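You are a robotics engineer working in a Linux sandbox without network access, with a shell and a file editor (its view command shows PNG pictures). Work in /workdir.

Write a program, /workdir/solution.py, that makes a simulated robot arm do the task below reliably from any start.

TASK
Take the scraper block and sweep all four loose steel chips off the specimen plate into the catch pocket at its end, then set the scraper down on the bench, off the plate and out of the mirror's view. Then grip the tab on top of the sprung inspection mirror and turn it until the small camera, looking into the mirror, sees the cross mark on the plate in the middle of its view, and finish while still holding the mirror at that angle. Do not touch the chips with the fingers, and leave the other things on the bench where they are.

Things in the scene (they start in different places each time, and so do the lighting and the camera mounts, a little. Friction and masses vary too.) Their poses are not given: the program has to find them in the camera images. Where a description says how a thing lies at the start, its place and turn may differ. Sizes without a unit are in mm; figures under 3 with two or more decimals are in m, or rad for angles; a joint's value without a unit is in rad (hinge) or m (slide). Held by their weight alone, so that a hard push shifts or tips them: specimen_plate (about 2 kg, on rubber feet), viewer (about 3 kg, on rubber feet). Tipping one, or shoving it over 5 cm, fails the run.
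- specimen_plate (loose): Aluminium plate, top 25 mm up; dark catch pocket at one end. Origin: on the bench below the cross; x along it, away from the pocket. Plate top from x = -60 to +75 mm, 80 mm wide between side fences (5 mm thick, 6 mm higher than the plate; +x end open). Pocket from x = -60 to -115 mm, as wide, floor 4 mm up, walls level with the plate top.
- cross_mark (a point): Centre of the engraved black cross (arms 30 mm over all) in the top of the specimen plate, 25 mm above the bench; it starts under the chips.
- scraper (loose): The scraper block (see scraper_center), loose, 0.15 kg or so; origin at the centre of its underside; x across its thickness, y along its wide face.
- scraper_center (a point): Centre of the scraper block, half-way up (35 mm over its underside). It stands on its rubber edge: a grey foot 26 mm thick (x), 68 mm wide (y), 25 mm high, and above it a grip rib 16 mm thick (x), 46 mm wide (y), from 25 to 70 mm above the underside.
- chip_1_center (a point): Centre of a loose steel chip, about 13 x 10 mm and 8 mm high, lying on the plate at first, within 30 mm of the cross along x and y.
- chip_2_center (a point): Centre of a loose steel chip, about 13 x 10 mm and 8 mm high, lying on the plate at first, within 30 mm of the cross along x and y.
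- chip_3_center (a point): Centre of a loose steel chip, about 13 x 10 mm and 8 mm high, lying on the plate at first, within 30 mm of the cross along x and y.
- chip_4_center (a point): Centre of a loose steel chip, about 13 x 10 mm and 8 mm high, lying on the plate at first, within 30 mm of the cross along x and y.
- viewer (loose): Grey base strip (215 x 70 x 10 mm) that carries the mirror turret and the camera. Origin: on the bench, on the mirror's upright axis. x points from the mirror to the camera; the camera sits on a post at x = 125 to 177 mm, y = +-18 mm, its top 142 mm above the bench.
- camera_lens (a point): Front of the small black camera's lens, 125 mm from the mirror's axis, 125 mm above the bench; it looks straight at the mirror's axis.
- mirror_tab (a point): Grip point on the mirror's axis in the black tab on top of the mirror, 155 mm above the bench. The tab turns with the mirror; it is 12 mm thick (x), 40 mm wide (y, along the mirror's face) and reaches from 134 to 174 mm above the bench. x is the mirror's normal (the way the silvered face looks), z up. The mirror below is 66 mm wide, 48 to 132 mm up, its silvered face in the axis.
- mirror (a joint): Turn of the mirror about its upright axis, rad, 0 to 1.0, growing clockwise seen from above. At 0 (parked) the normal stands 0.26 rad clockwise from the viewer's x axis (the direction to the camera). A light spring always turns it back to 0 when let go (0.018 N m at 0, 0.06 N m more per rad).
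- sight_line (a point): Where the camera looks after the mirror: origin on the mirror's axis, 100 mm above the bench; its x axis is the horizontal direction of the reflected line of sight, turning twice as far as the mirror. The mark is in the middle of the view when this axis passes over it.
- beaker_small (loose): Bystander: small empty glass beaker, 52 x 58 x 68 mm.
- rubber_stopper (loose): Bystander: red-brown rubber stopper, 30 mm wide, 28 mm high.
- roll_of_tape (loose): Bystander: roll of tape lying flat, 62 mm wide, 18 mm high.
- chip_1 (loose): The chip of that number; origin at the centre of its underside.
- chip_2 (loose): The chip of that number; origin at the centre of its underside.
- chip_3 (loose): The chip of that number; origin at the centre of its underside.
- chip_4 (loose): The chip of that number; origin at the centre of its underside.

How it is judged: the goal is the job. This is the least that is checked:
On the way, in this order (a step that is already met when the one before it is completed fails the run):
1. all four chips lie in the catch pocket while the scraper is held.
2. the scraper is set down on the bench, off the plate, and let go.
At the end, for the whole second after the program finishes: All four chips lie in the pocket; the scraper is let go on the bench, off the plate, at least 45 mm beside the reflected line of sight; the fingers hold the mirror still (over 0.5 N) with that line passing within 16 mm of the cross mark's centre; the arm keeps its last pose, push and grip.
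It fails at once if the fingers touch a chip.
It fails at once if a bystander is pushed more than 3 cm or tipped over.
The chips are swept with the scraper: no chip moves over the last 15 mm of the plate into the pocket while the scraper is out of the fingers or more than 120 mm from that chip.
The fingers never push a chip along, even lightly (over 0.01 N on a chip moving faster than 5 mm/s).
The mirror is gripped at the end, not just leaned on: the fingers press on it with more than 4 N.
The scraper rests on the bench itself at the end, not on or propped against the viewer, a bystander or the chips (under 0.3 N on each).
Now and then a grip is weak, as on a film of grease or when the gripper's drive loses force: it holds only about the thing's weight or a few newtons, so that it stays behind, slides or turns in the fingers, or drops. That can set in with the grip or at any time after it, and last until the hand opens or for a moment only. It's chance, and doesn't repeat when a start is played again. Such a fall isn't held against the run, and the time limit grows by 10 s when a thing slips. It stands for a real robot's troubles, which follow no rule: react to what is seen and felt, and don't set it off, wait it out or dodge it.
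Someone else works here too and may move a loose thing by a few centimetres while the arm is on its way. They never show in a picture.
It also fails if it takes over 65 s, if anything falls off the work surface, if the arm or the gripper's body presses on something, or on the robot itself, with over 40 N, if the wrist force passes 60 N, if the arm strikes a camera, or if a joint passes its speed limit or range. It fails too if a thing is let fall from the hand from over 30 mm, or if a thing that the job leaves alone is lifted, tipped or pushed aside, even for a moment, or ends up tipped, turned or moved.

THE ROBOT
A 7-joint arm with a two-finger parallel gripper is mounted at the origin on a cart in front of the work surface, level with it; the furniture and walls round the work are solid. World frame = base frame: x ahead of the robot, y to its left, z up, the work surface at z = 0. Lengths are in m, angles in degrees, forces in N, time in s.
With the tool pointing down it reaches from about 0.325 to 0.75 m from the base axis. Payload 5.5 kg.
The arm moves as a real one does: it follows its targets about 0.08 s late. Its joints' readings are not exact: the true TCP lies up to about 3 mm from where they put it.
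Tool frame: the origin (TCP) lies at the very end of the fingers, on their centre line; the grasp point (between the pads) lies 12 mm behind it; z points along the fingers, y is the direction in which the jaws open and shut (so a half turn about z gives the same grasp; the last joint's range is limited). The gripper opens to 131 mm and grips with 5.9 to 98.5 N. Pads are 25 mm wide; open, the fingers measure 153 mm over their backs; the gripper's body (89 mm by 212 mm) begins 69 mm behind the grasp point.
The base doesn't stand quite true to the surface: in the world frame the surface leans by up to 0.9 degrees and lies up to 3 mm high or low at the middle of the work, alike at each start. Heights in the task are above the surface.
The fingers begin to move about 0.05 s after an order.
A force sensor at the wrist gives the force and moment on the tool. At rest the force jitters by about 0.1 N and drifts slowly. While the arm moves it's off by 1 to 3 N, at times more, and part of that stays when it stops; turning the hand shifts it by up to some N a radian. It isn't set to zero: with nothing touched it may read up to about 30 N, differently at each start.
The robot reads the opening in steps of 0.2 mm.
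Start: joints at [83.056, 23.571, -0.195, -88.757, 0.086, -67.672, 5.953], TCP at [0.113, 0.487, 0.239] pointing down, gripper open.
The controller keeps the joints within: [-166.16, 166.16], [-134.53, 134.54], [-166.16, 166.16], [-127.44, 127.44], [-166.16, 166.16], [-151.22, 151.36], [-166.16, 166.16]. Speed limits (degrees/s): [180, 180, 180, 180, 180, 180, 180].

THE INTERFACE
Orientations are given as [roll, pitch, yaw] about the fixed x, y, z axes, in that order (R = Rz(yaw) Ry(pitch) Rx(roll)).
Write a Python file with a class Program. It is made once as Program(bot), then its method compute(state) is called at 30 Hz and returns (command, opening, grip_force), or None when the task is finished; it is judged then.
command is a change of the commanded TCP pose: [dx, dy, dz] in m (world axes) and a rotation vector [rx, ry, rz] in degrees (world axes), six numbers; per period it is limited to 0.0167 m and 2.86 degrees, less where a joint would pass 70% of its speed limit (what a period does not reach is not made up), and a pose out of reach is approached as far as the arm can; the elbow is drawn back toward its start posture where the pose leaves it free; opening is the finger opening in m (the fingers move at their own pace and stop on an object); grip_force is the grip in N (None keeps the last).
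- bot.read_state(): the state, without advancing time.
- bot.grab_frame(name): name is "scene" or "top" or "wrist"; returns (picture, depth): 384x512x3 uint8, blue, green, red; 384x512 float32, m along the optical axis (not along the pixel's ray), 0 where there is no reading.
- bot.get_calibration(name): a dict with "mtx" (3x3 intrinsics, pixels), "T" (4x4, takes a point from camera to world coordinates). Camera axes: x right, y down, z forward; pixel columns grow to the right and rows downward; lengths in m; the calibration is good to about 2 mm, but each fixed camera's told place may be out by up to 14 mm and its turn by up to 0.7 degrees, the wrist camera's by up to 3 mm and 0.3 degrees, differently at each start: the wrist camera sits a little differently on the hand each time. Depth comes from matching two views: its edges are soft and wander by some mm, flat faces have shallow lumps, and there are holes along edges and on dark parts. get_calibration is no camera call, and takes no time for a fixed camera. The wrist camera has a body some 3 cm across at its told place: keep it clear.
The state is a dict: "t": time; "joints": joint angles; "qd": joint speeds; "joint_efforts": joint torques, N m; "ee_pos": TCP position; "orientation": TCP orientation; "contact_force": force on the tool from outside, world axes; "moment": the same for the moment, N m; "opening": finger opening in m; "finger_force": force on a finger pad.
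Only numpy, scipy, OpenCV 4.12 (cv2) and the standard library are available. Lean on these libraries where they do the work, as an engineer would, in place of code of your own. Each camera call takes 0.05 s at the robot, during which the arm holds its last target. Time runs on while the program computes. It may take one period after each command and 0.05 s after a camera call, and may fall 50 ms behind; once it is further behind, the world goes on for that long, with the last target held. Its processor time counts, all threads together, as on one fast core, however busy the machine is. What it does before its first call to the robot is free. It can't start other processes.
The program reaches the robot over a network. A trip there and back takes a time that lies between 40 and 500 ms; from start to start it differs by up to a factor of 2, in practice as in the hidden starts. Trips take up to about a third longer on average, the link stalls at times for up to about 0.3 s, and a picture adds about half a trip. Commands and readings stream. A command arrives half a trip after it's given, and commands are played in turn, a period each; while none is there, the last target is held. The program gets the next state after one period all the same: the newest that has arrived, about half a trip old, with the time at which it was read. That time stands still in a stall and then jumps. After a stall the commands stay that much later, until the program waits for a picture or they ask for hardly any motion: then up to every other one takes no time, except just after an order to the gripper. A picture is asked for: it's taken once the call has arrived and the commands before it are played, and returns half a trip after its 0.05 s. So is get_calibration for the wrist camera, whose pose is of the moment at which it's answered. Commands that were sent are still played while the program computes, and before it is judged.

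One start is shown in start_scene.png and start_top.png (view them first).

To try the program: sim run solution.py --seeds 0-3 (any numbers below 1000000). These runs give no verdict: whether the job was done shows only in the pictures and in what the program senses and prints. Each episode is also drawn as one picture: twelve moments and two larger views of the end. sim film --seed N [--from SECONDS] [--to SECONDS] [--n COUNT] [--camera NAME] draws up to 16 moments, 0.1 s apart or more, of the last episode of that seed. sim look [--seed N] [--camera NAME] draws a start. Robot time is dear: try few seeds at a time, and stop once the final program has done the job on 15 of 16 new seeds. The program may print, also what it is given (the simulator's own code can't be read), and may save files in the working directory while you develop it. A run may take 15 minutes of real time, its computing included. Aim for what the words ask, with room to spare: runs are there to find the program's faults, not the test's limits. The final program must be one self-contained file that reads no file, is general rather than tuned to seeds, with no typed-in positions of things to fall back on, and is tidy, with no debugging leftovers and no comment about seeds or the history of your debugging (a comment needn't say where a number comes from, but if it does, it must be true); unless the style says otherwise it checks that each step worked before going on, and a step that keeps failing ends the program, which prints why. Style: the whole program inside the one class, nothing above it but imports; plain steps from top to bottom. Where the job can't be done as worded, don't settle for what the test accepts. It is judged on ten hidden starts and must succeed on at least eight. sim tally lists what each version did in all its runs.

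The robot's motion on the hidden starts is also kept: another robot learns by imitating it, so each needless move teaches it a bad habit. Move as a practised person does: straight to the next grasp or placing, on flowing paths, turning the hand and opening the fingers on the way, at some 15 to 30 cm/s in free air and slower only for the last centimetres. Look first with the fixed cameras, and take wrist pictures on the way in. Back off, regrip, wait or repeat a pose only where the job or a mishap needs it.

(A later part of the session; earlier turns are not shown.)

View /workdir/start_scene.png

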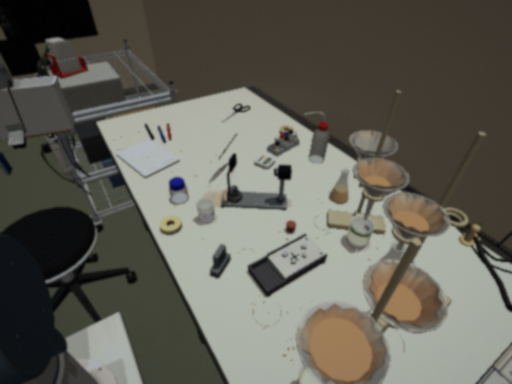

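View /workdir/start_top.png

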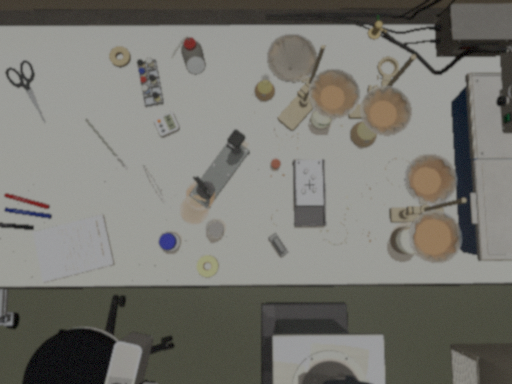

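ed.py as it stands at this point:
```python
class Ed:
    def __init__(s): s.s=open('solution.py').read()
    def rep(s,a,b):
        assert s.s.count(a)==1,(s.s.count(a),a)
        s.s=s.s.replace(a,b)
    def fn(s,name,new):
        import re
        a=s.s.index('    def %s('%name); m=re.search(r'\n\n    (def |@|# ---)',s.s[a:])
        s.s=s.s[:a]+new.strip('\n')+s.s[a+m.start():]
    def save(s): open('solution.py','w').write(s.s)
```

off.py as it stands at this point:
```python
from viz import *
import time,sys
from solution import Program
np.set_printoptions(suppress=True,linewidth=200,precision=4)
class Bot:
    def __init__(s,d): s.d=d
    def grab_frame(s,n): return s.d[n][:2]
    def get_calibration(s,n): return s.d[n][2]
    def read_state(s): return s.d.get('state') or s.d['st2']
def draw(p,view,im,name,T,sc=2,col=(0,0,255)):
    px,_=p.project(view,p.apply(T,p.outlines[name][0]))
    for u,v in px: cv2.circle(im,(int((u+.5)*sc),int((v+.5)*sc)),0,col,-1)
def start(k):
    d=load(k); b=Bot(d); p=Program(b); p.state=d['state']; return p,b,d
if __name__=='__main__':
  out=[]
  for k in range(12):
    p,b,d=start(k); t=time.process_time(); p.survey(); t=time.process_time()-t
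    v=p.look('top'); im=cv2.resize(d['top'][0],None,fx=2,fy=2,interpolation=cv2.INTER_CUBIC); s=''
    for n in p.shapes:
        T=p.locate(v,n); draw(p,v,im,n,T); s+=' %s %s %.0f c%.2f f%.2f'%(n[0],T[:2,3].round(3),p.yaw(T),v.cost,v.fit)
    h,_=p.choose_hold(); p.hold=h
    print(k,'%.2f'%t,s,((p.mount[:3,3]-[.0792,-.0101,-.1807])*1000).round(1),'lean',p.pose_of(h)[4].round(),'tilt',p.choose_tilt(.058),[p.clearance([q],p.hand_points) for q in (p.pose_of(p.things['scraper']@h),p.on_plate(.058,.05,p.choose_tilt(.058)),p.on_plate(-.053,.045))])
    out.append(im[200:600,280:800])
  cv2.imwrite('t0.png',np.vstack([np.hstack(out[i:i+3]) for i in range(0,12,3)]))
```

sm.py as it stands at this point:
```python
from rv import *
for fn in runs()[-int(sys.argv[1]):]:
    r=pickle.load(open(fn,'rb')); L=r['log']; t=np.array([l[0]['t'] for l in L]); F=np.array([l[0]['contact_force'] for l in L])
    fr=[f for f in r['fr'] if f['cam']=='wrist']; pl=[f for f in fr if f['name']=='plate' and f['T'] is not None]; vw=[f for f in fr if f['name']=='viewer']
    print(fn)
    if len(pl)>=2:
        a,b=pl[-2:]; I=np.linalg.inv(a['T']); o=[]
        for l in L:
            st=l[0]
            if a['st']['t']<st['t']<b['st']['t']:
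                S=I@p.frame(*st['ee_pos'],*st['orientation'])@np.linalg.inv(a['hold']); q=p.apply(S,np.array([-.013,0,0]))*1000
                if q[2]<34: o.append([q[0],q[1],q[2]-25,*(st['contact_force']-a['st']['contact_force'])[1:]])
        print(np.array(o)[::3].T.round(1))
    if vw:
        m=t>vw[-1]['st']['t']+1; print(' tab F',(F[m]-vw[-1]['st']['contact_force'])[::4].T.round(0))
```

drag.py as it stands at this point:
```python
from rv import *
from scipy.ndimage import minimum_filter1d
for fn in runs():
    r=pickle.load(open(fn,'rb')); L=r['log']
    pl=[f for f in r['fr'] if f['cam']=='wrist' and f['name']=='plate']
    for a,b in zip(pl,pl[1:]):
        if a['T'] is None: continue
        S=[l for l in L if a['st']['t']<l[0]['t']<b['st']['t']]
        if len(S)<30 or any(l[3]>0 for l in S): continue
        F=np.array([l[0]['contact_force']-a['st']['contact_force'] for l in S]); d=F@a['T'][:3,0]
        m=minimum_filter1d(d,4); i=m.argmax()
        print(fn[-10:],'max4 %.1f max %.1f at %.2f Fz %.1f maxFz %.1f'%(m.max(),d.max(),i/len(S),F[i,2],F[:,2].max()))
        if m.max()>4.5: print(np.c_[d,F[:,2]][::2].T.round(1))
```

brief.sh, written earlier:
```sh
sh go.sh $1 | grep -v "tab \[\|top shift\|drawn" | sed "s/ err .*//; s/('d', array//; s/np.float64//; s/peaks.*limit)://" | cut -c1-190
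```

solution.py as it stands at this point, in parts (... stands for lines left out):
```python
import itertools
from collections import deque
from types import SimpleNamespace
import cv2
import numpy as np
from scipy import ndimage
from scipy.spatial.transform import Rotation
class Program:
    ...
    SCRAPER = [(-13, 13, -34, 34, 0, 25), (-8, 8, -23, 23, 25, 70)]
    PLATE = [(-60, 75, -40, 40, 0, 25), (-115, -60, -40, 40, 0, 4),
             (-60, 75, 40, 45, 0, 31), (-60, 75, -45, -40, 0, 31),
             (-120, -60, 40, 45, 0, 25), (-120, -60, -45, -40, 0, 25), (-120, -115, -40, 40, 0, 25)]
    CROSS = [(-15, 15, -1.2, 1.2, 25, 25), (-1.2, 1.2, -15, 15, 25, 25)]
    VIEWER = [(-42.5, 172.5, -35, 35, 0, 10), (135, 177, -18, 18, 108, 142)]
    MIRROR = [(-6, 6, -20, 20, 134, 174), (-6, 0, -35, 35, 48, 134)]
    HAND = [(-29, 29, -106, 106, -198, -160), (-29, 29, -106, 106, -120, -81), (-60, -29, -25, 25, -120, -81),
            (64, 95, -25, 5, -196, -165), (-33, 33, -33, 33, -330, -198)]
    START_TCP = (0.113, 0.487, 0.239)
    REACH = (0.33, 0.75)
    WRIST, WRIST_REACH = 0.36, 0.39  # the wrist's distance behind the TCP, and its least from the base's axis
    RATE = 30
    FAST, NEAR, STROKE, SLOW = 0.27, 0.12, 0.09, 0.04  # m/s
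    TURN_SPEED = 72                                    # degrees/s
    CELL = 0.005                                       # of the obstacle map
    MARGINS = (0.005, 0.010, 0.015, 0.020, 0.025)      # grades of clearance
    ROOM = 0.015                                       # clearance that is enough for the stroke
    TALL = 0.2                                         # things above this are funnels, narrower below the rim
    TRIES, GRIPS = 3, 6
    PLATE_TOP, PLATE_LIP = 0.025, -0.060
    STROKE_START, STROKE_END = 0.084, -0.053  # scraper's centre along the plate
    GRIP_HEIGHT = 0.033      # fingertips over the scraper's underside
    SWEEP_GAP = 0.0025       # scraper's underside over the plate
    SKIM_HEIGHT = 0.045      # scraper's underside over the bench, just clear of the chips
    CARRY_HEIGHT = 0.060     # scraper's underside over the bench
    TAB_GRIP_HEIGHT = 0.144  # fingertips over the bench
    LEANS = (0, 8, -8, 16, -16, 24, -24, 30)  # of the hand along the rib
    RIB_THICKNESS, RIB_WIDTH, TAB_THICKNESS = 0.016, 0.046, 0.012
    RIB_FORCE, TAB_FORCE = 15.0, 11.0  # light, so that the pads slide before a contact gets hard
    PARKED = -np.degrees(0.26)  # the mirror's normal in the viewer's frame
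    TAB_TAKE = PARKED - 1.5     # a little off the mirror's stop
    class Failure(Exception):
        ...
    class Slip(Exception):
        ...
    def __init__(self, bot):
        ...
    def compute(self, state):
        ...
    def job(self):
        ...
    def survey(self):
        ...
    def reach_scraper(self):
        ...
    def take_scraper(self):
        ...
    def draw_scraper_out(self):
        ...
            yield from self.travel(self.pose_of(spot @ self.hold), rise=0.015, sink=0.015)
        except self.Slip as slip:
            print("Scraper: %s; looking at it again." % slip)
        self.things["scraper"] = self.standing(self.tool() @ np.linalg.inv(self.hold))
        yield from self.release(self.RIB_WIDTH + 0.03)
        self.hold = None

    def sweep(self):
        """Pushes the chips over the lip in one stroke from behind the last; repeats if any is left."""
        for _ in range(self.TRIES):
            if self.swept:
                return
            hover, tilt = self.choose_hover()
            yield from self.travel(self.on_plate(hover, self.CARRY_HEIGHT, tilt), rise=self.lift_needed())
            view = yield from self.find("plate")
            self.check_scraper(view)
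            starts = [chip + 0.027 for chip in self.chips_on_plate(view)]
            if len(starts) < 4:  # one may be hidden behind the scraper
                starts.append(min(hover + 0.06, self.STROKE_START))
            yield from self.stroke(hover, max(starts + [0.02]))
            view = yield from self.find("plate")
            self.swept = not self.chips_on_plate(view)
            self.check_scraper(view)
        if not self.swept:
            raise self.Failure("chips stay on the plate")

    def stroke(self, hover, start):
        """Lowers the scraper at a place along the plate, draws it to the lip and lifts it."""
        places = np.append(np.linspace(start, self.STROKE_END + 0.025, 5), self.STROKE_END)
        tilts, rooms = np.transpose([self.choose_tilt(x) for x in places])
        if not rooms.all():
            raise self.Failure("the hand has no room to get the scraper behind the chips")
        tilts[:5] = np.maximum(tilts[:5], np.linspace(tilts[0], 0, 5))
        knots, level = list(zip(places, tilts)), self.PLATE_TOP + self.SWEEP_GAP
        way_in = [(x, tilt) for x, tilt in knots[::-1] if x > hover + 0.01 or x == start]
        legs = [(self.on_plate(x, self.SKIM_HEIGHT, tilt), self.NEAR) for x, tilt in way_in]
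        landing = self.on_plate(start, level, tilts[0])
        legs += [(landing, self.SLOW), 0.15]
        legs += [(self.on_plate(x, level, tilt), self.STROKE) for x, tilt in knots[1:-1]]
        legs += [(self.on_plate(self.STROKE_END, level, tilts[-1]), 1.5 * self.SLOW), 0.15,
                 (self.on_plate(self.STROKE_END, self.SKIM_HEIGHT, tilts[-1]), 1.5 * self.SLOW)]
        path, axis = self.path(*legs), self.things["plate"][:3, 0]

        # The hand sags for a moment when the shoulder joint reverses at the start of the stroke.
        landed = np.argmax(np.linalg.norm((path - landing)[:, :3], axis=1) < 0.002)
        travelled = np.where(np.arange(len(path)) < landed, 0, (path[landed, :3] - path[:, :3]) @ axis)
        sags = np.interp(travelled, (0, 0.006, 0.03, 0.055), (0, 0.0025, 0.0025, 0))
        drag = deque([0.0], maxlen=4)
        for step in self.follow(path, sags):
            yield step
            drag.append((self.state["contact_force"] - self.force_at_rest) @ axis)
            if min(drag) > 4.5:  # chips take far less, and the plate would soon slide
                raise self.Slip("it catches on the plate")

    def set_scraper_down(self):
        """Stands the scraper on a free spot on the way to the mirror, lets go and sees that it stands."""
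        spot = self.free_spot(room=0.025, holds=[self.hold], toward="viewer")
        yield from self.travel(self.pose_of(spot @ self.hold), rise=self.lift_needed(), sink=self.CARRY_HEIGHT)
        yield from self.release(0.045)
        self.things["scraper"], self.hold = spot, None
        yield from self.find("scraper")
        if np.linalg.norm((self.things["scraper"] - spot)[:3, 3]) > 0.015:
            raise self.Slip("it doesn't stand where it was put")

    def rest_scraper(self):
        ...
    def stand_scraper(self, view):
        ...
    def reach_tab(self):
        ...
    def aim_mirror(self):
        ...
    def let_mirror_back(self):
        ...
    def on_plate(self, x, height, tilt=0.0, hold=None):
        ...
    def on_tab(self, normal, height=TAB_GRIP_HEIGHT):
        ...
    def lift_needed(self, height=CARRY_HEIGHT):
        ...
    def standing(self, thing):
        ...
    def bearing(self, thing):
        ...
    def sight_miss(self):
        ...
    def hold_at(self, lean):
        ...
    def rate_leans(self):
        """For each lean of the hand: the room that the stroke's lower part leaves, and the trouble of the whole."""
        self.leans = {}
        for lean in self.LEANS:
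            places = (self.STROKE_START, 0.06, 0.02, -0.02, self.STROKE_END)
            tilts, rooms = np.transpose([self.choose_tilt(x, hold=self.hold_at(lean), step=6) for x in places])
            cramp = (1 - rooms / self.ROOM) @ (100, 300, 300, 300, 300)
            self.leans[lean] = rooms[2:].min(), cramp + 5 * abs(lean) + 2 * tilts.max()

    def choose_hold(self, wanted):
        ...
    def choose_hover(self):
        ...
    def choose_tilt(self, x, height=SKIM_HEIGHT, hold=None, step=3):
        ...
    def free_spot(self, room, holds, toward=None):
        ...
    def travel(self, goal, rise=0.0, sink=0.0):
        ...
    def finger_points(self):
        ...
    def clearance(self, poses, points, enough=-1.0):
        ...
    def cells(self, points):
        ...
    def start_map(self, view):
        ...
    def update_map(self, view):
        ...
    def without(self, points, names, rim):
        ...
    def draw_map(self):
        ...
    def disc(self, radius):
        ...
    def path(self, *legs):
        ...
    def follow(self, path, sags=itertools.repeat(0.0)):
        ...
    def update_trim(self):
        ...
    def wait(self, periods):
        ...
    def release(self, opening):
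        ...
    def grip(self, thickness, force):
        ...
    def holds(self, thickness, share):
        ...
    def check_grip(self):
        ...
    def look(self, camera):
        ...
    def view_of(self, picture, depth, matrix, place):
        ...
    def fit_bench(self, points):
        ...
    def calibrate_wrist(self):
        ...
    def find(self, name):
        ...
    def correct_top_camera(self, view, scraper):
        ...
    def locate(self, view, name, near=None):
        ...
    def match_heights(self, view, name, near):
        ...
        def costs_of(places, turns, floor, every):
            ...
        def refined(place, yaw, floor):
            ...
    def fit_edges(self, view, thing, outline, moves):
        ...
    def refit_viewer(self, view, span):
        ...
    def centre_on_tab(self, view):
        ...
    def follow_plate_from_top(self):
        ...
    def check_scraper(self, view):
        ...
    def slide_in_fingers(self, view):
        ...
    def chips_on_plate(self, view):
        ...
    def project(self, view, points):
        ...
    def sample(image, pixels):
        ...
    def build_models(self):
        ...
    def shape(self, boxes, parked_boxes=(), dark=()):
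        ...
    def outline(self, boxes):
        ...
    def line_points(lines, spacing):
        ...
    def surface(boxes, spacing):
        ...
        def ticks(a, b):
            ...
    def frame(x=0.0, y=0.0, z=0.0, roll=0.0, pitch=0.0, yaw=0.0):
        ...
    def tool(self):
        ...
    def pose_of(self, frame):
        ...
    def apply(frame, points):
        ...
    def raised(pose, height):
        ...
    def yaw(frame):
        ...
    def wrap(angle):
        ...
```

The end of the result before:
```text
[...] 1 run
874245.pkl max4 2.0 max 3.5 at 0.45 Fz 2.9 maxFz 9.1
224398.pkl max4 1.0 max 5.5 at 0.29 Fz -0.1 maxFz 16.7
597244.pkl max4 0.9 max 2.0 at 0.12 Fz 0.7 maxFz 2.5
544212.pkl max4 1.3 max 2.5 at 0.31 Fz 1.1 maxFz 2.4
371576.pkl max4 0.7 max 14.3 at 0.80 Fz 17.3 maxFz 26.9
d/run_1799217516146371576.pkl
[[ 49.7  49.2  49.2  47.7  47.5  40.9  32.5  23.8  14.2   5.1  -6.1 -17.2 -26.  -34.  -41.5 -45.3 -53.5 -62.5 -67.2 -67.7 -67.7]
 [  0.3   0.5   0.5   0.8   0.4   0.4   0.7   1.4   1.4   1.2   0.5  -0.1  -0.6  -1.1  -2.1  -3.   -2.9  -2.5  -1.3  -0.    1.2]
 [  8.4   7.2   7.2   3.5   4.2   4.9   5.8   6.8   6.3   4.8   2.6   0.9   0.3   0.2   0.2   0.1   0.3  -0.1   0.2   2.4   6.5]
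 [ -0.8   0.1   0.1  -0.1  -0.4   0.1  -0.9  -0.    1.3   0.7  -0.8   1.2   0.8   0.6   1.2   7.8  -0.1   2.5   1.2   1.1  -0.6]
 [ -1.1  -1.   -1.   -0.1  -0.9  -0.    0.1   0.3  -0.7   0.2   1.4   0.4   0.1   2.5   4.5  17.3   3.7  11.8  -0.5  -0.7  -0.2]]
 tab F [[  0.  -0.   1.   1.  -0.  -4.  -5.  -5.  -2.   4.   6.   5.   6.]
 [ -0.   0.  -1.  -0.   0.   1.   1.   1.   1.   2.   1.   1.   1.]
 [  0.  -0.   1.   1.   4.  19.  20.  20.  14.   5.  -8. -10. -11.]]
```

```bash
cd /workdir && export OMP_NUM_THREADS=1; cp solution.py v_c4db.py; cat > e33.py <<'E'
from ed import Ed
e=Ed()
e.fn('sweep','''
    def sweep(self):
        """Pushes the chips over the lip in one stroke from behind the last; repeats if any is left."""
        x, y = (np.linalg.inv(self.things["plate"]) @ self.things["scraper"])[:2, 3]
        if not self.swept and np.hypot(x - self.STROKE_END, y) < 0.008:  # taken again at the end of a stroke
            yield from self.follow(self.path((self.on_plate(self.STROKE_END, self.SKIM_HEIGHT), 1.5 * self.SLOW)))
            yield from self.check_plate()
        for _ in range(self.TRIES):
            if self.swept:
                return
            hover, tilt = self.choose_hover()
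            yield from self.travel(self.on_plate(hover, self.CARRY_HEIGHT, tilt), rise=self.lift_needed())
            view = yield from self.find("plate")
            self.check_scraper(view)
            starts = [chip + 0.027 for chip in self.chips_on_plate(view)]
            if len(starts) < 4:  # one may be hidden behind the scraper
                starts.append(min(hover + 0.06, self.STROKE_START))
            yield from self.stroke(hover, max(starts + [0.02]))
            yield from self.check_plate()
        if not self.swept:
            raise self.Failure("chips stay on the plate")
''')
e.rep('''        tilts, rooms = np.transpose([self.choose_tilt(x) for x in places])
        if not rooms.all():
            raise self.Failure("the hand has no room to get the scraper behind the chips")
        tilts[:5] = np.maximum(tilts[:5], np.linspace(tilts[0], 0, 5))
        knots, level = list(zip(places, tilts)), self.PLATE_TOP + self.SWEEP_GAP
        way_in = [(x, tilt) for x, tilt in knots[::-1] if x > hover + 0.01 or x == start]
        legs = [(self.on_plate(x, self.SKIM_HEIGHT, tilt), self.NEAR) for x, tilt in way_in]
''','''        tilts = []
        for x in places:  # the tilt is kept where it can be, so that no joint reverses under way
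            tilt, room = self.choose_tilt(x, preferred=tilts[-1] if tilts else 0)
            if not room:
                raise self.Failure("the hand has no room to get the scraper behind the chips")
            tilts.append(tilt)
        knots, level = list(zip(places, tilts)), self.PLATE_TOP + self.SWEEP_GAP
        way_in = [(x, self.choose_tilt(x)[0]) for x in places[::-1] if x > hover + 0.01 or x == start]
        legs = [(self.on_plate(x, self.SKIM_HEIGHT, tilt), self.NEAR) for x, tilt in way_in]
''')
e.rep('''    def set_scraper_down(self):''','''    def check_plate(self):
        """Looks whether any chip is left on the plate."""
        view = yield from self.find("plate")
        self.swept = not self.chips_on_plate(view)
        self.check_scraper(view)

    def set_scraper_down(self):''')
e.fn('choose_tilt','''
    def choose_tilt(self, x, height=SKIM_HEIGHT, hold=None, step=3, preferred=0):
        """The scraper's tilt nearest the preferred one that gives the hand room at a place on the plate, and that room."""
        best = (0, 0.0)
        for tilt in sorted(range(0, 37, step), key=lambda tilt: abs(tilt - preferred)):
            poses = [self.on_plate(x, z, tilt, hold) for z in (self.PLATE_TOP, height)]
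            wrist = self.apply(self.frame(*poses[0]), np.array([0, 0, -self.WRIST]))
            if tilt and wrist[:2] @ poses[0][:2] < self.WRIST_REACH * np.hypot(*poses[0][:2]):
                continue
            room = min(self.clearance(poses, self.hand_points), self.ROOM)
            if room > best[1]:
                best = (tilt, room)
            if room == self.ROOM:
                break
        return best
''')
e.save()
E
python e33.py; cat > chk3.py <<'E'
from off import *
for k in (4,6,7,10,11,13,14):
    q,b,d=start(k); t=time.process_time(); q.survey(); t=time.process_time()-t
    q.hold,_=q.choose_hold(.015)
    for s in (.08,.055):
        tl=[];w=[]
        for x in np.append(np.linspace(s,-.028,5),-.053):
            tl.append(q.choose_tilt(x,preferred=tl[-1] if tl else 0)[0]); W=q.apply(q.frame(*q.on_plate(x,.027,tl[-1])),np.array([0,0,-.36])); w.append(int(np.hypot(*W[:2])*1000))
        print(k,'%.2f'%t,s,tl,w)
E
python chk3.py
```

```text
4 0.31 0.08 [3, 3, 3, 3, 3, 3] [598, 573, 549, 525, 501, 480]
4 0.31 0.055 [0, 0, 0, 0, 0, 0] [594, 575, 556, 538, 519, 498]
6 0.31 0.08 [24, 24, 24, 24, 24, 21] [503, 476, 449, 422, 395, 390]
6 0.31 0.055 [15, 15, 15, 15, 15, 15] [537, 516, 496, 475, 454, 429]
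7 0.31 0.08 [30, 30, 30, 30, 30, 24] [498, 472, 446, 420, 395, 406]
7 0.31 0.055 [21, 21, 21, 21, 21, 21] [529, 509, 488, 468, 448, 425]
10 0.29 0.08 [3, 3, 3, 3, 3, 3] [581, 555, 529, 503, 477, 452]
10 0.29 0.055 [0, 0, 0, 0, 0, 0] [577, 557, 537, 517, 496, 472]
11 0.29 0.08 [18, 18, 18, 18, 15, 12] [491, 465, 440, 414, 408, 403]
11 0.29 0.055 [9, 9, 9, 9, 9, 9] [525, 505, 486, 466, 446, 422]
13 0.33 0.08 [30, 30, 30, 30, 30, 24] [502, 476, 449, 422, 396, 408]
13 0.33 0.055 [24, 24, 24, 24, 24, 24] [515, 494, 474, 453, 432, 408]
14 0.37 0.08 [36, 36, 33, 27, 24, 21] [431, 404, 395, 404, 396, 391]
14 0.37 0.055 [30, 30, 30, 27, 24, 21] [442, 421, 400, 398, 396, 391]
```

```bash
cd /workdir && export OMP_NUM_THREADS=1; sed -i 's/hold=None, step=3, preferred=0/hold=None, step=1, preferred=0/' solution.py; python chk3.py; sh brief.sh 35,25,22; python sm.py 3; python drag.py | tail -3
```

```text
4 0.34 0.08 [2, 2, 2, 2, 2, 2] [604, 580, 555, 531, 507, 486]
4 0.34 0.055 [0, 0, 0, 0, 0, 0] [594, 575, 556, 538, 519, 498]
6 0.34 0.08 [22, 22, 22, 22, 22, 21] [516, 489, 462, 435, 408, 390]
6 0.34 0.055 [15, 15, 15, 15, 15, 15] [537, 516, 496, 475, 454, 429]
7 0.34 0.08 [29, 29, 29, 29, 29, 26] [504, 478, 452, 426, 400, 394]
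7 0.34 0.055 [20, 20, 20, 20, 20, 20] [535, 515, 495, 475, 455, 431]
10 0.38 0.08 [3, 3, 3, 3, 3, 3] [581, 555, 529, 503, 477, 452]
10 0.38 0.055 [0, 0, 0, 0, 0, 0] [577, 557, 537, 517, 496, 472]
11 0.43 0.08 [16, 16, 16, 16, 16, 14] [504, 478, 452, 427, 401, 391]
11 0.43 0.055 [7, 7, 7, 7, 7, 7] [539, 519, 499, 479, 459, 435]
13 0.45 0.08 [32, 32, 32, 32, 30, 26] [490, 464, 437, 410, 396, 395]
13 0.45 0.055 [24, 24, 24, 24, 24, 24] [515, 494, 474, 453, 432, 408]
14 0.48 0.08 [36, 36, 33, 29, 25, 21] [431, 404, 395, 392, 390, 391]
14 0.48 0.055 [28, 28, 28, 28, 25, 21] [454, 433, 413, 392, 390, 391]
seed 35: ran (25.32 s, 0.75 s of it while the program computed)
   {'wrist_N': 19.29, 'joint_speed': 0.42}; upsets: ['scraper was moved 22 mm at 2.1 s']
  printed:
      hold 0.046 0
    3.6 wrist scraper f0.50 ([  6.8, -18.5,  -8.9]), (5.6))
      refit [3.5 1.3] -0.07
      hold 0.046 0
    9.0 wrist scraper f0.62 ([-0.9,  1.4, -0.1]), (-0.8))
      refit [-0.9  1.1] -0.00
    12.9 wrist plate f0.67 ([ 4.7, -1.7, -0.1]), (-0.4))
      rib [-1.1 -1.  -1. ]
      chips [-30.0, 15.0, 36.0, -39.0]
      stroke -0.005 0.063 [(13, 0.015), (0, 0.015), (0, 0.015)]
    17.2 wrist plate f0.66 ([ 0.3, -0.7, -0.4]), (0.0))
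      chips []
      rib [ 0. -1.  0.]
    19.5 wrist scraper f0.61 ([-0.5, -0.5,  0. ]), (0.3))
    21.3 wrist viewer f0.68 ([-0.4,  0.7,  0.7]), (0.1))
    21.4 top plate f0.49 ([1.9, 0.2, 0.3]), (-0.6))
      refit [1.4 0.6] -0.17
    Done: chips in the pocket, scraper on the bench, mirror held on the cross.
    miss mm -0.2 open 0.01188 ff 11.0 t 23.975
seed 25: ran (19.61 s, 0.75 s of it while the program computed)
   {'wrist_N': 16.4, 'joint_speed': 0.42}
  printed:
    3.2 wrist scraper f0.66 ([13.6,  6.8,  0.2]), (-0.4))
    6.8 wrist plate f0.61 ([ 0.6, -8.6,  0.2]), (-0.5))
      rib [-1.6  0.5 -1. ]
      chips [-20.0, 48.0]
      stroke -0.005 0.075 [(34, 0.01), (14, 0.015), (0, 0.015)]
    11.3 wrist plate f0.62 ([ 1.2, -2.1,  0.3]), (-0.2))
      chips []
      rib [-2.1  1.  -1. ]
    13.5 wrist scraper f0.66 ([-1.3, -0.8, -0.1]), (-0.0))
    15.7 wrist viewer f0.59 ([ 2.1, -2.9,  0.4]), (-0.1))
    15.8 top plate f0.47 ([-0.3, -2.2,  0.2]), (-2.7))
      refit [0.2 1.2] 0.00
    Done: chips in the pocket, scraper on the bench, mirror held on the cross.
    miss mm -0.6 open 0.01188 ff 11.0 t 18.2333
seed 22: ran (19.24 s, 0.8 s of it while the program computed)
   {'wrist_N': 16.31, 'joint_speed': 0.57}
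  printed:
    2.5 wrist scraper f0.68 ([ 2.1,  5.6, -7.1]), (1.6))
    6.6 wrist plate f0.63 ([ 4.2, -1.9,  1.3]), (0.5))
      rib [-2.2  0.5 -2. ]
      chips [18.0, 29.0]
      stroke -0.005 0.056 [(28, 0.015), (5, 0.015), (0, 0.015)]
    11.1 wrist plate f0.64 ([ 1.8,  0.1, -0.2]), (-0.1))
      chips []
      rib [-0.5  0.   0. ]
    13.3 wrist scraper f0.65 ([-1. , -0.4,  0. ]), (0.3))
    15.4 wrist viewer f0.69 ([ 0.5,  2.3, -0.7]), (0.3))
    15.5 top plate f0.51 ([ 0.1, -0.2, -0.1]), (0.0))
      refit [0.  1.4] 0.00
    Done: chips in the pocket, scraper on the bench, mirror held on the cross.
    miss mm -0.5 open 0.01188 ff 11.0 t 17.8917
3 run
d/run_1799217621985727848.pkl
[[ 44.5  43.1  41.   36.2  27.3  17.6   9.7   1.1  -7.2 -16.9 -25.7 -34.3 -41.6 -49.  -54.6 -60.9 -65.4 -67.2 -66.9 -70.5]
 [  0.6   0.7   0.7   0.6   0.1   0.   -0.2  -0.4  -0.4  -0.5  -0.4  -0.2  -0.    0.1   0.2   0.3   0.3   0.2   1.    1.5]
 [  8.6   3.6   1.6  -0.    0.1   1.6   3.4   3.6   3.2   2.4   2.3   2.3   2.3   2.4   2.3   2.3   2.4   3.    5.4   8.6]
 [  0.1   0.4   0.2   1.3  -0.5   1.3   0.8  -0.1   0.8   0.    0.6  -0.7   0.7  -0.5   0.6   1.6  -0.6  -0.1   0.2  -0.3]
 [ -0.   -0.3   0.4   1.4   0.4   0.9  -0.4   0.7   0.3  -0.5   0.7   0.7   0.3   0.6   0.3   0.2   0.8  -0.8   0.1  -0.7]]
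 tab F [[  0.  -0.  -0.   0.   4.  -4.  -3.  -4.  -5.  -3.]
 [ -0.  -0.  -0.  -0.  -1.  -0.  -1.  -1.  -0.   0.]
 [ -0.   1.  -0.   0. -15.  11.   7.   8.   7.   7.]]
d/run_1799217622123782950.pkl
[[ 63.4  61.1  56.5  48.   39.   31.4  23.   13.5   4.7  -2.9 -12.8 -25.7 -36.1 -44.1 -51.8 -59.8 -65.3 -67.4 -68.1 -67.9]
 [  0.5   0.3   0.1   0.3   0.   -0.2  -0.3  -0.5  -0.6   1.3   0.2  -0.2   0.4   0.6   0.7   0.9   0.6  -0.   -0.3  -0.7]
 [  8.9   5.5   3.2   2.5   4.    4.9   4.6   3.5   2.6   2.2   1.6   0.5   0.4   0.4   0.4   0.3   0.5   1.8   4.1   8.4]
 [  0.1  -0.2  -0.8  -0.    0.1   0.3  -1.    0.4  -0.6  -0.5  -0.3  -0.8  -0.3   0.4   0.5   0.2  -0.2  -0.5  -0.5  -0.5]
 [ -0.7   0.1  -0.4  -0.2  -0.3  -0.1   0.8  -2.1  -0.5  -1.1  -0.5   2.1   2.5   1.7   1.8  -0.    0.3  -0.5  -0.2   1.2]]
 tab F [[ -0.  -1.  -0.   1.   4.  -4.  -4.  -5.  -5.  -4.]
 [  1.   0.  -0.  -0.  -2.   1.   1.  -0.   1.   2.]
 [  0.   0.  -0.  -2. -19.   9.   6.   7.   7.   7.]]
d/run_1799217628022883054.pkl
[[ 49.8  50.2  48.8  44.2  34.8  27.1  19.5  11.7   2.8  -5.1 -15.2 -24.2 -33.9 -41.9 -48.  -54.1 -59.9 -64.4 -66.3 -67.6 -70.4]
 [  1.    0.8   0.9   1.4   1.9   1.2   0.9   1.    1.2   1.2   0.2  -0.7  -1.3  -1.7  -1.8  -1.6  -1.2  -0.9  -1.5  -2.1  -0.1]
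 [  7.3   7.7   6.3   4.5   3.4   5.4   6.5   5.8   4.6   3.5   2.6   2.1   1.6   1.4   1.4   1.5   1.6   2.    3.    5.1   8.9]
 [ -0.4  -0.6  -0.7  -1.3   0.5  -0.5   0.4   0.5  -1.2   1.3  -0.8   0.4  -0.6  -0.1  -0.3   1.    1.1   0.1  -0.    0.1   0.6]
 [ -0.5   0.   -0.8   0.4  -1.1  -0.8  -0.4  -0.2   0.5   0.2  -0.6  -0.4   0.8  -1.3  -0.7   0.   -0.7  -0.3  -1.2  -0.6  -1.1]]
 tab F [[ 1.  0.  0.  0. -3. -4. -3. -4.  2.  5.  4.  1.]
 [-0. -0.  0.  1.  1.  1.  1.  1.  2.  2.  2.  1.]
 [-0. -0.  0.  5. 18. 17. 16. 14.  5. -4. -7. -5.]]
727848.pkl max4 2.1 max 3.7 at 0.54 Fz 1.4 maxFz 2.2
782950.pkl max4 3.1 max 4.7 at 0.82 Fz 1.6 maxFz 3.2
883054.pkl max4 0.6 max 2.7 at 0.51 Fz 0.7 maxFz 1.5
```

```bash
cd /workdir && sed -n 135,475p solution.py; awk 'length>122{print FILENAME":"NR": "length}' solution.py; grep -n -i "seed\|debug\|todo" solution.py; python - <<'E'
import re
s=open('/workdir/solution.py').read()
for n in set(re.findall(r'def (\w+)',s))|set(re.findall(r'\b([A-Z][A-Z_]{2,})\b',s)):
    if len(re.findall(r'\b'+n+r'\b',s))<2: print('once:',n)
E
```

```text

    def take_scraper(self):
        """Looks at the scraper, comes down on its rib and grips."""
        for _ in range(self.TRIES):
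            yield from self.find("scraper")
            hold, thickness = self.choose_hold(wanted=0.010)
            grasp = self.pose_of(self.things["scraper"] @ hold)
            if not self.clearance([grasp], self.hand_points):
                break
            x, y, z = (np.linalg.inv(self.things["scraper"]) @ self.frame(*self.pose))[:3, 3]
            astride = abs(x) < 0.01 and abs(y) < 0.03 and z < 0.08 and abs(grasp[5] - self.pose[5]) < 20
            if astride and self.state["opening"] > 0.04:
                yield from self.follow(self.path((grasp, 1.5 * self.SLOW)))
            else:
                self.opening = thickness + 0.04
                yield from self.travel(grasp, rise=max(0.0, 0.09 - z), sink=0.055)
            self.hold = hold
            if thickness == self.RIB_THICKNESS:
                yield from self.grip(thickness, self.RIB_FORCE)
                self.hold[1:3, 3] = (np.linalg.inv(self.things["scraper"]) @ self.tool())[1:3, 3]
                return
            yield from self.draw_scraper_out()
            yield from self.reach_scraper()
        raise self.Failure("there is no room to grip the scraper")

    def draw_scraper_out(self):
        """Moves a hemmed-in scraper, held by the ends of its rib, to where the hand can take it properly."""
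        try:
            yield from self.grip(self.RIB_WIDTH, self.RIB_FORCE)
            proper = self.hold_at(min(self.leans, key=lambda lean: self.leans[lean][1]))
            holds = [self.hold, proper, self.frame(yaw=180) @ proper]
            spot = self.free_spot(room=0.025, holds=holds, toward="plate")
            yield from self.travel(self.pose_of(spot @ self.hold), rise=0.015, sink=0.015)
        except self.Slip as slip:
            print("Scraper: %s; looking at it again." % slip)
        self.things["scraper"] = self.standing(self.tool() @ np.linalg.inv(self.hold))
        yield from self.release(self.RIB_WIDTH + 0.03)
        self.hold = None

    def sweep(self):
        """Pushes the chips over the lip in one stroke from behind the last; repeats if any is left."""
        x, y = (np.linalg.inv(self.things["plate"]) @ self.things["scraper"])[:2, 3]
        if not self.swept and np.hypot(x - self.STROKE_END, y) < 0.008:  # taken again at the end of a stroke
            yield from self.follow(self.path((self.on_plate(self.STROKE_END, self.SKIM_HEIGHT), 1.5 * self.SLOW)))
            yield from self.check_plate()
        for _ in range(self.TRIES):
            if self.swept:
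                return
            hover, tilt = self.choose_hover()
            yield from self.travel(self.on_plate(hover, self.CARRY_HEIGHT, tilt), rise=self.lift_needed())
            view = yield from self.find("plate")
            self.check_scraper(view)
            starts = [chip + 0.027 for chip in self.chips_on_plate(view)]
            if len(starts) < 4:  # one may be hidden behind the scraper
                starts.append(min(hover + 0.06, self.STROKE_START))
            yield from self.stroke(hover, max(starts + [0.02]))
            yield from self.check_plate()
        if not self.swept:
            raise self.Failure("chips stay on the plate")

    def stroke(self, hover, start):
        """Lowers the scraper at a place along the plate, draws it to the lip and lifts it."""
        places = np.append(np.linspace(start, self.STROKE_END + 0.025, 5), self.STROKE_END)
        tilts = []
        for x in places:  # the tilt is kept where it can be, so that no joint reverses under way
            tilt, room = self.choose_tilt(x, preferred=tilts[-1] if tilts else 0)
            if not room:
                raise self.Failure("the hand has no room to get the scraper behind the chips")
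            tilts.append(tilt)
        knots, level = list(zip(places, tilts)), self.PLATE_TOP + self.SWEEP_GAP
        way_in = [(x, self.choose_tilt(x)[0]) for x in places[::-1] if x > hover + 0.01 or x == start]
        legs = [(self.on_plate(x, self.SKIM_HEIGHT, tilt), self.NEAR) for x, tilt in way_in]
        landing = self.on_plate(start, level, tilts[0])
        legs += [(landing, self.SLOW), 0.15]
        legs += [(self.on_plate(x, level, tilt), self.STROKE) for x, tilt in knots[1:-1]]
        legs += [(self.on_plate(self.STROKE_END, level, tilts[-1]), 1.5 * self.SLOW), 0.15,
                 (self.on_plate(self.STROKE_END, self.SKIM_HEIGHT, tilts[-1]), 1.5 * self.SLOW)]
        path, axis = self.path(*legs), self.things["plate"][:3, 0]

        # The hand sags for a moment when the shoulder joint reverses at the start of the stroke.
        landed = np.argmax(np.linalg.norm((path - landing)[:, :3], axis=1) < 0.002)
        travelled = np.where(np.arange(len(path)) < landed, 0, (path[landed, :3] - path[:, :3]) @ axis)
        sags = np.interp(travelled, (0, 0.006, 0.03, 0.055), (0, 0.0025, 0.0025, 0))
        drag = deque([0.0], maxlen=4)
        for step in self.follow(path, sags):
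            yield step
            drag.append((self.state["contact_force"] - self.force_at_rest) @ axis)
            if min(drag) > 4.5:  # chips take far less, and the plate would soon slide
                raise self.Slip("it catches on the plate")

    def check_plate(self):
        """Looks whether any chip is left on the plate."""
        view = yield from self.find("plate")
        self.swept = not self.chips_on_plate(view)
        self.check_scraper(view)

    def set_scraper_down(self):
        """Stands the scraper on a free spot on the way to the mirror, lets go and sees that it stands."""
        spot = self.free_spot(room=0.025, holds=[self.hold], toward="viewer")
        yield from self.travel(self.pose_of(spot @ self.hold), rise=self.lift_needed(), sink=self.CARRY_HEIGHT)
        yield from self.release(0.045)
        self.things["scraper"], self.hold = spot, None
        yield from self.find("scraper")
        if np.linalg.norm((self.things["scraper"] - spot)[:3, 3]) > 0.015:
            raise self.Slip("it doesn't stand where it was put")

    def rest_scraper(self):
        """After a slip: stands the scraper on the nearest support and opens the hand, or gets clear if it is gone."""
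        self.gripped = None
        if self.hold is not None:
            yield from self.wait(5)
            view = self.look("wrist")
            try:
                yield from self.stand_scraper(view)
            except self.Slip:
                self.gripped, self.things["scraper"] = None, self.standing(self.tool() @ np.linalg.inv(self.hold))
                yield from self.follow(self.path((self.raised(self.pose, max(0.0, 0.125 - self.pose[2])), self.NEAR)))
            self.hold = None
        self.firm = True

    def stand_scraper(self, view):
        """Brings a scraper that has slid or turned in the fingers down on its underside and lets go."""
        slide = self.slide_in_fingers(view)
        if slide is None or not self.holds(self.RIB_THICKNESS, 0.0):
            raise self.Slip("it is gone")
        self.hold = np.linalg.inv(slide) @ self.hold
        self.gripped, self.firm = self.RIB_THICKNESS, False
        scraper = self.tool() @ np.linalg.inv(self.hold)
        x, y, z = (np.linalg.inv(self.things["plate"]) @ scraper)[:3, 3]
        between_fences = abs(y) < 0.006 and self.PLATE_LIP < x < 0.083 and (z < 0.04 or x < -0.045)
        if between_fences and z > 0.02:
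            places = np.append(np.arange(min(x, 0.06), self.STROKE_END, -0.01), self.STROKE_END)
            rooms = [self.clearance([self.on_plate(place, self.PLATE_TOP)], self.hand_points) for place in places]
            rest = self.things["plate"] @ self.frame(places[np.minimum(rooms, self.ROOM).argmax()], z=self.PLATE_TOP)
        elif z < 0.004 and scraper[2, 2] > 0.99:  # it has stayed on the bench
            rest = scraper
        else:
            rest = self.free_spot(room=0.015, holds=[self.hold_at(0)])
        # The hand leans 30 degrees at most; from the rest of a turn the scraper rights itself.
        lean = self.pose_of(self.hold)[4]
        left = lean - np.clip(lean, -30, 30)
        place = self.pose_of(rest @ self.frame(z=0.034 * abs(np.sin(np.radians(left))), roll=left) @ self.hold)
        if np.linalg.norm((place - self.pose)[:2]) > 0.015 and not between_fences:
            yield from self.travel(place, rise=self.lift_needed(0.04), sink=0.04)
        elif np.linalg.norm((place - self.pose)[:3]) > 0.004:
            yield from self.follow(self.path((place, self.SLOW)))
        yield from self.release(0.05)
        self.things["scraper"] = rest

    def reach_tab(self):
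        """Flies over the mirror, looks, and comes down with the fingers either side of the tab."""
        yield from self.travel(self.on_tab(self.PARKED, 0.21), rise=0.045)
        view = yield from self.find("viewer")
        self.centre_on_tab(view)
        self.follow_plate_from_top()
        self.opening = 0.034
        yield from self.travel(self.on_tab(self.TAB_TAKE), sink=0.044)

    def aim_mirror(self):
        """Turns the tab until the reflected line of sight passes over the cross."""
        self.trim[:3] = self.state["ee_pos"] - self.pose[:3]  # stay where the tab has been gripped
        for _ in range(self.TRIES):
            wanted = self.bearing(self.things["plate"]) / 2
            normal = np.clip(wanted, self.PARKED - np.degrees(1.0), self.PARKED)
            yield from self.follow(self.path((self.on_tab(normal), self.SLOW)))
            self.things["viewer"][:3, :3] = self.refit_viewer(self.look("wrist"), 0.004)[:3, :3]
            yield from self.wait(3)
            miss = abs(self.sight_miss())
            if miss < 0.005:
                return
            if normal != wanted:
                raise self.Failure("the mirror is held at its stop, but the cross lies %.0f mm beyond" % (1000 * miss))
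        raise self.Failure("the line of sight doesn't settle on the cross")

    def let_mirror_back(self):
        """After a slip: eases the mirror back to its stop and opens the hand."""
        self.gripped = None
        yield from self.follow(self.path((self.on_tab(self.TAB_TAKE), 2 * self.SLOW)))
        yield from self.release(0.034)

    # --------------------------------------------------------------- planning

    def on_plate(self, x, height, tilt=0.0, hold=None):
        """Hand pose with the scraper across the plate, its top tilted toward the pocket."""
        edge = self.frame(x - 0.013, z=height, pitch=-tilt) @ self.frame(0.013)
        return self.pose_of(self.things["plate"] @ edge @ (self.hold if hold is None else hold))

    def on_tab(self, normal, height=TAB_GRIP_HEIGHT):
        """Hand pose on the mirror's axis, for a mirror normal given in the viewer's frame."""
        return self.pose_of(self.things["viewer"] @ self.frame(z=height, roll=180, yaw=normal + 90))

    def lift_needed(self, height=CARRY_HEIGHT):
        """How far the held scraper's underside is below a height."""
        underside = np.linalg.inv(self.bench) @ self.frame(*self.pose) @ np.linalg.inv(self.hold)
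        return max(0.0, height - underside[2, 3])

    def standing(self, thing):
        """The frame that a thing would have on the bench right under it."""
        return self.bench @ self.frame(*thing[:2, 3], yaw=self.yaw(thing))

    def bearing(self, thing):
        """Direction from the mirror's axis to a thing, in the viewer's frame."""
        x, y = (np.linalg.inv(self.things["viewer"]) @ thing)[:2, 3]
        return np.degrees(np.arctan2(y, x))

    def sight_miss(self):
        """How far the line of sight passes beside the cross, with the tab flat between the pads."""
        viewer = np.linalg.inv(self.things["viewer"])
        normal = (viewer @ self.tool())[:2, 1]
        sight = 2 * np.arctan2(normal[1], normal[0])
        x, y = (viewer @ self.things["plate"])[:2, 3]
        return y * np.cos(sight) - x * np.sin(sight)

    def hold_at(self, lean):
        """The tool's frame in the scraper's, the hand leaning along the rib."""
        return self.frame(z=self.GRIP_HEIGHT + 0.0125 * np.sin(np.radians(abs(lean))), roll=180, pitch=lean, yaw=90)

    def rate_leans(self):
        """For each lean of the hand: the room that the stroke's lower part leaves, and the trouble of the whole."""
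        self.leans = {}
        for lean in self.LEANS:
            places = (self.STROKE_START, 0.06, 0.02, -0.02, self.STROKE_END)
            tilts, rooms = np.transpose([self.choose_tilt(x, hold=self.hold_at(lean), step=6) for x in places])
            cramp = (1 - rooms / self.ROOM) @ (100, 300, 300, 300, 300)
            self.leans[lean] = rooms[2:].min(), cramp + 5 * abs(lean) + 2 * tilts.max()

    def choose_hold(self, wanted):
        """The grasp and its thickness: across the rib, leaning if need be, or by its ends if nothing else is clear."""
        holds = [(self.hold_at(lean), self.RIB_THICKNESS, *rating) for lean, rating in self.leans.items()]
        holds.append((self.frame(z=self.GRIP_HEIGHT, roll=180), self.RIB_WIDTH, max(self.leans.values())[0], 1e4))
        options = []
        for flip, (hold, thickness, stroke_room, trouble) in itertools.product((0, 180), holds):
            scraper = self.things["scraper"] @ self.frame(yaw=flip)
            grasp = self.pose_of(scraper @ hold)
            if abs(grasp[5] - np.degrees(np.arctan2(grasp[1], grasp[0]))) < 145:  # the last joint's range
                room = min(self.clearance([grasp], self.hand_points), wanted)
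                turning = abs(grasp[5] - self.pose[5]) + abs(grasp[5] - self.on_plate(0, 0, hold=hold)[5])
                options.append(((min(room, stroke_room), room, -trouble - turning), scraper, hold, thickness))
        _, self.things["scraper"], hold, thickness = max(options, key=lambda option: option[0])
        return hold, thickness

    def choose_hover(self):
        """Place and tilt to look at the chips from: the plate's open end, or nearer the pocket if room is short."""
        tilt, room = self.choose_tilt(self.STROKE_START, self.CARRY_HEIGHT)
        if room == self.ROOM and tilt <= 15:
            return self.STROKE_START, tilt
        options = [(x, *self.choose_tilt(x, self.CARRY_HEIGHT)) for x in (-0.005, -0.03, self.STROKE_END)]
        x, tilt, room = max(options, key=lambda option: option[2])
        if not room:
            raise self.Failure("the hand has no room over the plate")
        return x, tilt

    def choose_tilt(self, x, height=SKIM_HEIGHT, hold=None, step=1, preferred=0):
        """The scraper's tilt nearest the preferred one that gives the hand room at a place on the plate, and that room."""
        best = (0, 0.0)
        for tilt in sorted(range(0, 37, step), key=lambda tilt: abs(tilt - preferred)):
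            poses = [self.on_plate(x, z, tilt, hold) for z in (self.PLATE_TOP, height)]
            wrist = self.apply(self.frame(*poses[0]), np.array([0, 0, -self.WRIST]))
            if tilt and wrist[:2] @ poses[0][:2] < self.WRIST_REACH * np.hypot(*poses[0][:2]):
                continue
            room = min(self.clearance(poses, self.hand_points), self.ROOM)
            if room > best[1]:
                best = (tilt, room)
            if room == self.ROOM:
                break
        return best

    def free_spot(self, room, holds, toward=None):
        """A near place for the scraper, on the way toward a thing, that leaves the hand this room in these grasps.

        On the way to the viewer it is also well beside the line of sight.
        """
        grid = self.pose[:2] + 0.012 * np.mgrid[-20:21, -20:21].reshape(2, -1).T
        reach = np.linalg.norm(grid, axis=1)
        usable = (reach > self.REACH[0] + 0.02) & (reach < self.REACH[1] - 0.05)
        usable &= self.free_bench[self.cells(grid)] > 0.03 + room
        if toward == "viewer":
            mirror, cross = self.things["viewer"][:2, 3], self.things["plate"][:2, 3]
            usable &= abs((grid - mirror) @ ((cross - mirror)[::-1] * (1, -1))) > 0.105 * np.linalg.norm(cross - mirror)
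        grid = grid[usable]
        detour = np.linalg.norm(grid - self.pose[:2], axis=1)
        if toward:
            detour += 0.7 * np.linalg.norm(grid - self.things[toward][:2, 3], axis=1)
        yaw = self.yaw(self.frame(*self.pose) @ np.linalg.inv(self.hold))
        for x, y in grid[np.argsort(detour)]:
            spot = self.bench @ self.frame(x, y, yaw=yaw)
            if self.clearance([self.pose_of(spot @ hold) for hold in holds], self.hand_points) >= room:
                return spot
        raise self.Failure("there is no free place for the scraper")

    def travel(self, goal, rise=0.0, sink=0.0):
        """Goes to a pose by the shortest clear arc, leaving and arriving upright by `rise` and `sink`."""
        points = np.vstack([self.hand_points, self.finger_points()])
        if self.hold is not None:
            points = np.vstack([points, self.apply(np.linalg.inv(self.hold), self.scraper_points)])
        first, last = self.raised(self.pose, rise), self.raised(goal, sink)
        span = last - first
        side = np.r_[-span[1], span[0], 0, 0, 0, 0] / max(np.hypot(*span[:2]), 1e-6)
        ends = [(end, self.clearance([end], points)) for end in (first, last)]
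        wanted = np.clip(min(room for _, room in ends), self.MARGINS[0], 0.02)
        climb = 1.0 if self.hold is None else 2.5  # a held scraper is better kept low
        ups, asides = (0, 0.025, 0.05, 0.09, 0.14), (0, 0.03, -0.03, 0.06, -0.06, 0.1, -0.1)
        arcs = sorted(itertools.product(ups, asides, (0.3, 0.1), (0, -0.25, 0.25)),
                      key=lambda arc: climb * arc[0] + abs(arc[1]) - 0.05 * arc[2] + 0.1 * abs(arc[3]))
        best = (-1.0, None)
        for up, aside, shoulder, early in arcs:
            vias = [first + span * share + side * aside for share in (shoulder, 1 - shoulder)]
            for via in vias:
                via[2] += up
                via[5] = np.clip(via[5] + early * span[5], *sorted((first[5], last[5])))
                via[:2] *= max(1.0, self.REACH[0] / np.hypot(*via[:2]))
            corners = [first] + vias + [last]
            way = np.vstack([np.linspace(a, b, 8, endpoint=False) for a, b in zip(corners, corners[1:])])
            for end, room in ends:
                if not room:  # the stretch next to a tight end can't be helped
                    way = way[np.linalg.norm((way - end)[:, :3], axis=1) > 0.03]
            room = self.clearance(way, points, enough=best[0]) if len(way) else wanted
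            if room > best[0]:
                best = (room, corners)
            if room >= wanted:
                break
        if best[0] < self.MARGINS[0]:
            raise self.Failure("there is no clear way for the hand")
        legs = [(first, 1.5 * self.NEAR)] + [(corner, self.FAST) for corner in best[1][1:]]
        if sink:
            legs += [(self.raised(goal, 0.010), self.NEAR), (goal, self.SLOW)]
        else:
            approach = goal - legs[-2][0]
            slowed = min(1.0, 0.012 / (np.linalg.norm(approach[:3]) + 1e-9))
            legs[-1:] = [(goal - slowed * approach, self.FAST), (goal, 2 * self.SLOW)]
        yield from self.follow(self.path(*legs))

    def finger_points(self):
        half = 500 * max(self.opening, 0.016)
        return self.surface([(-13, 13, half, half + 11, -80, 0), (-13, 13, -half - 11, -half, -80, 0)], 13)

    def clearance(self, poses, points, enough=-1.0):
        """The largest margin that points fixed to the hand keep from the obstacle map along the poses."""
        poses = np.asarray(poses)
        turns = Rotation.from_euler("xyz", poses[:, 3:], degrees=True).as_matrix()
        world = (points @ turns.transpose(0, 2, 1) + poses[:, None, :3]).reshape(-1, 3)
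solution.py:388: 123
once: __init__
once: INTER_CUBIC
once: TCP
once: MORPH_ELLIPSE
once: CC_STAT_AREA
once: MORPH_OPEN
once: compute
once: BORDER_REPLICATE
```

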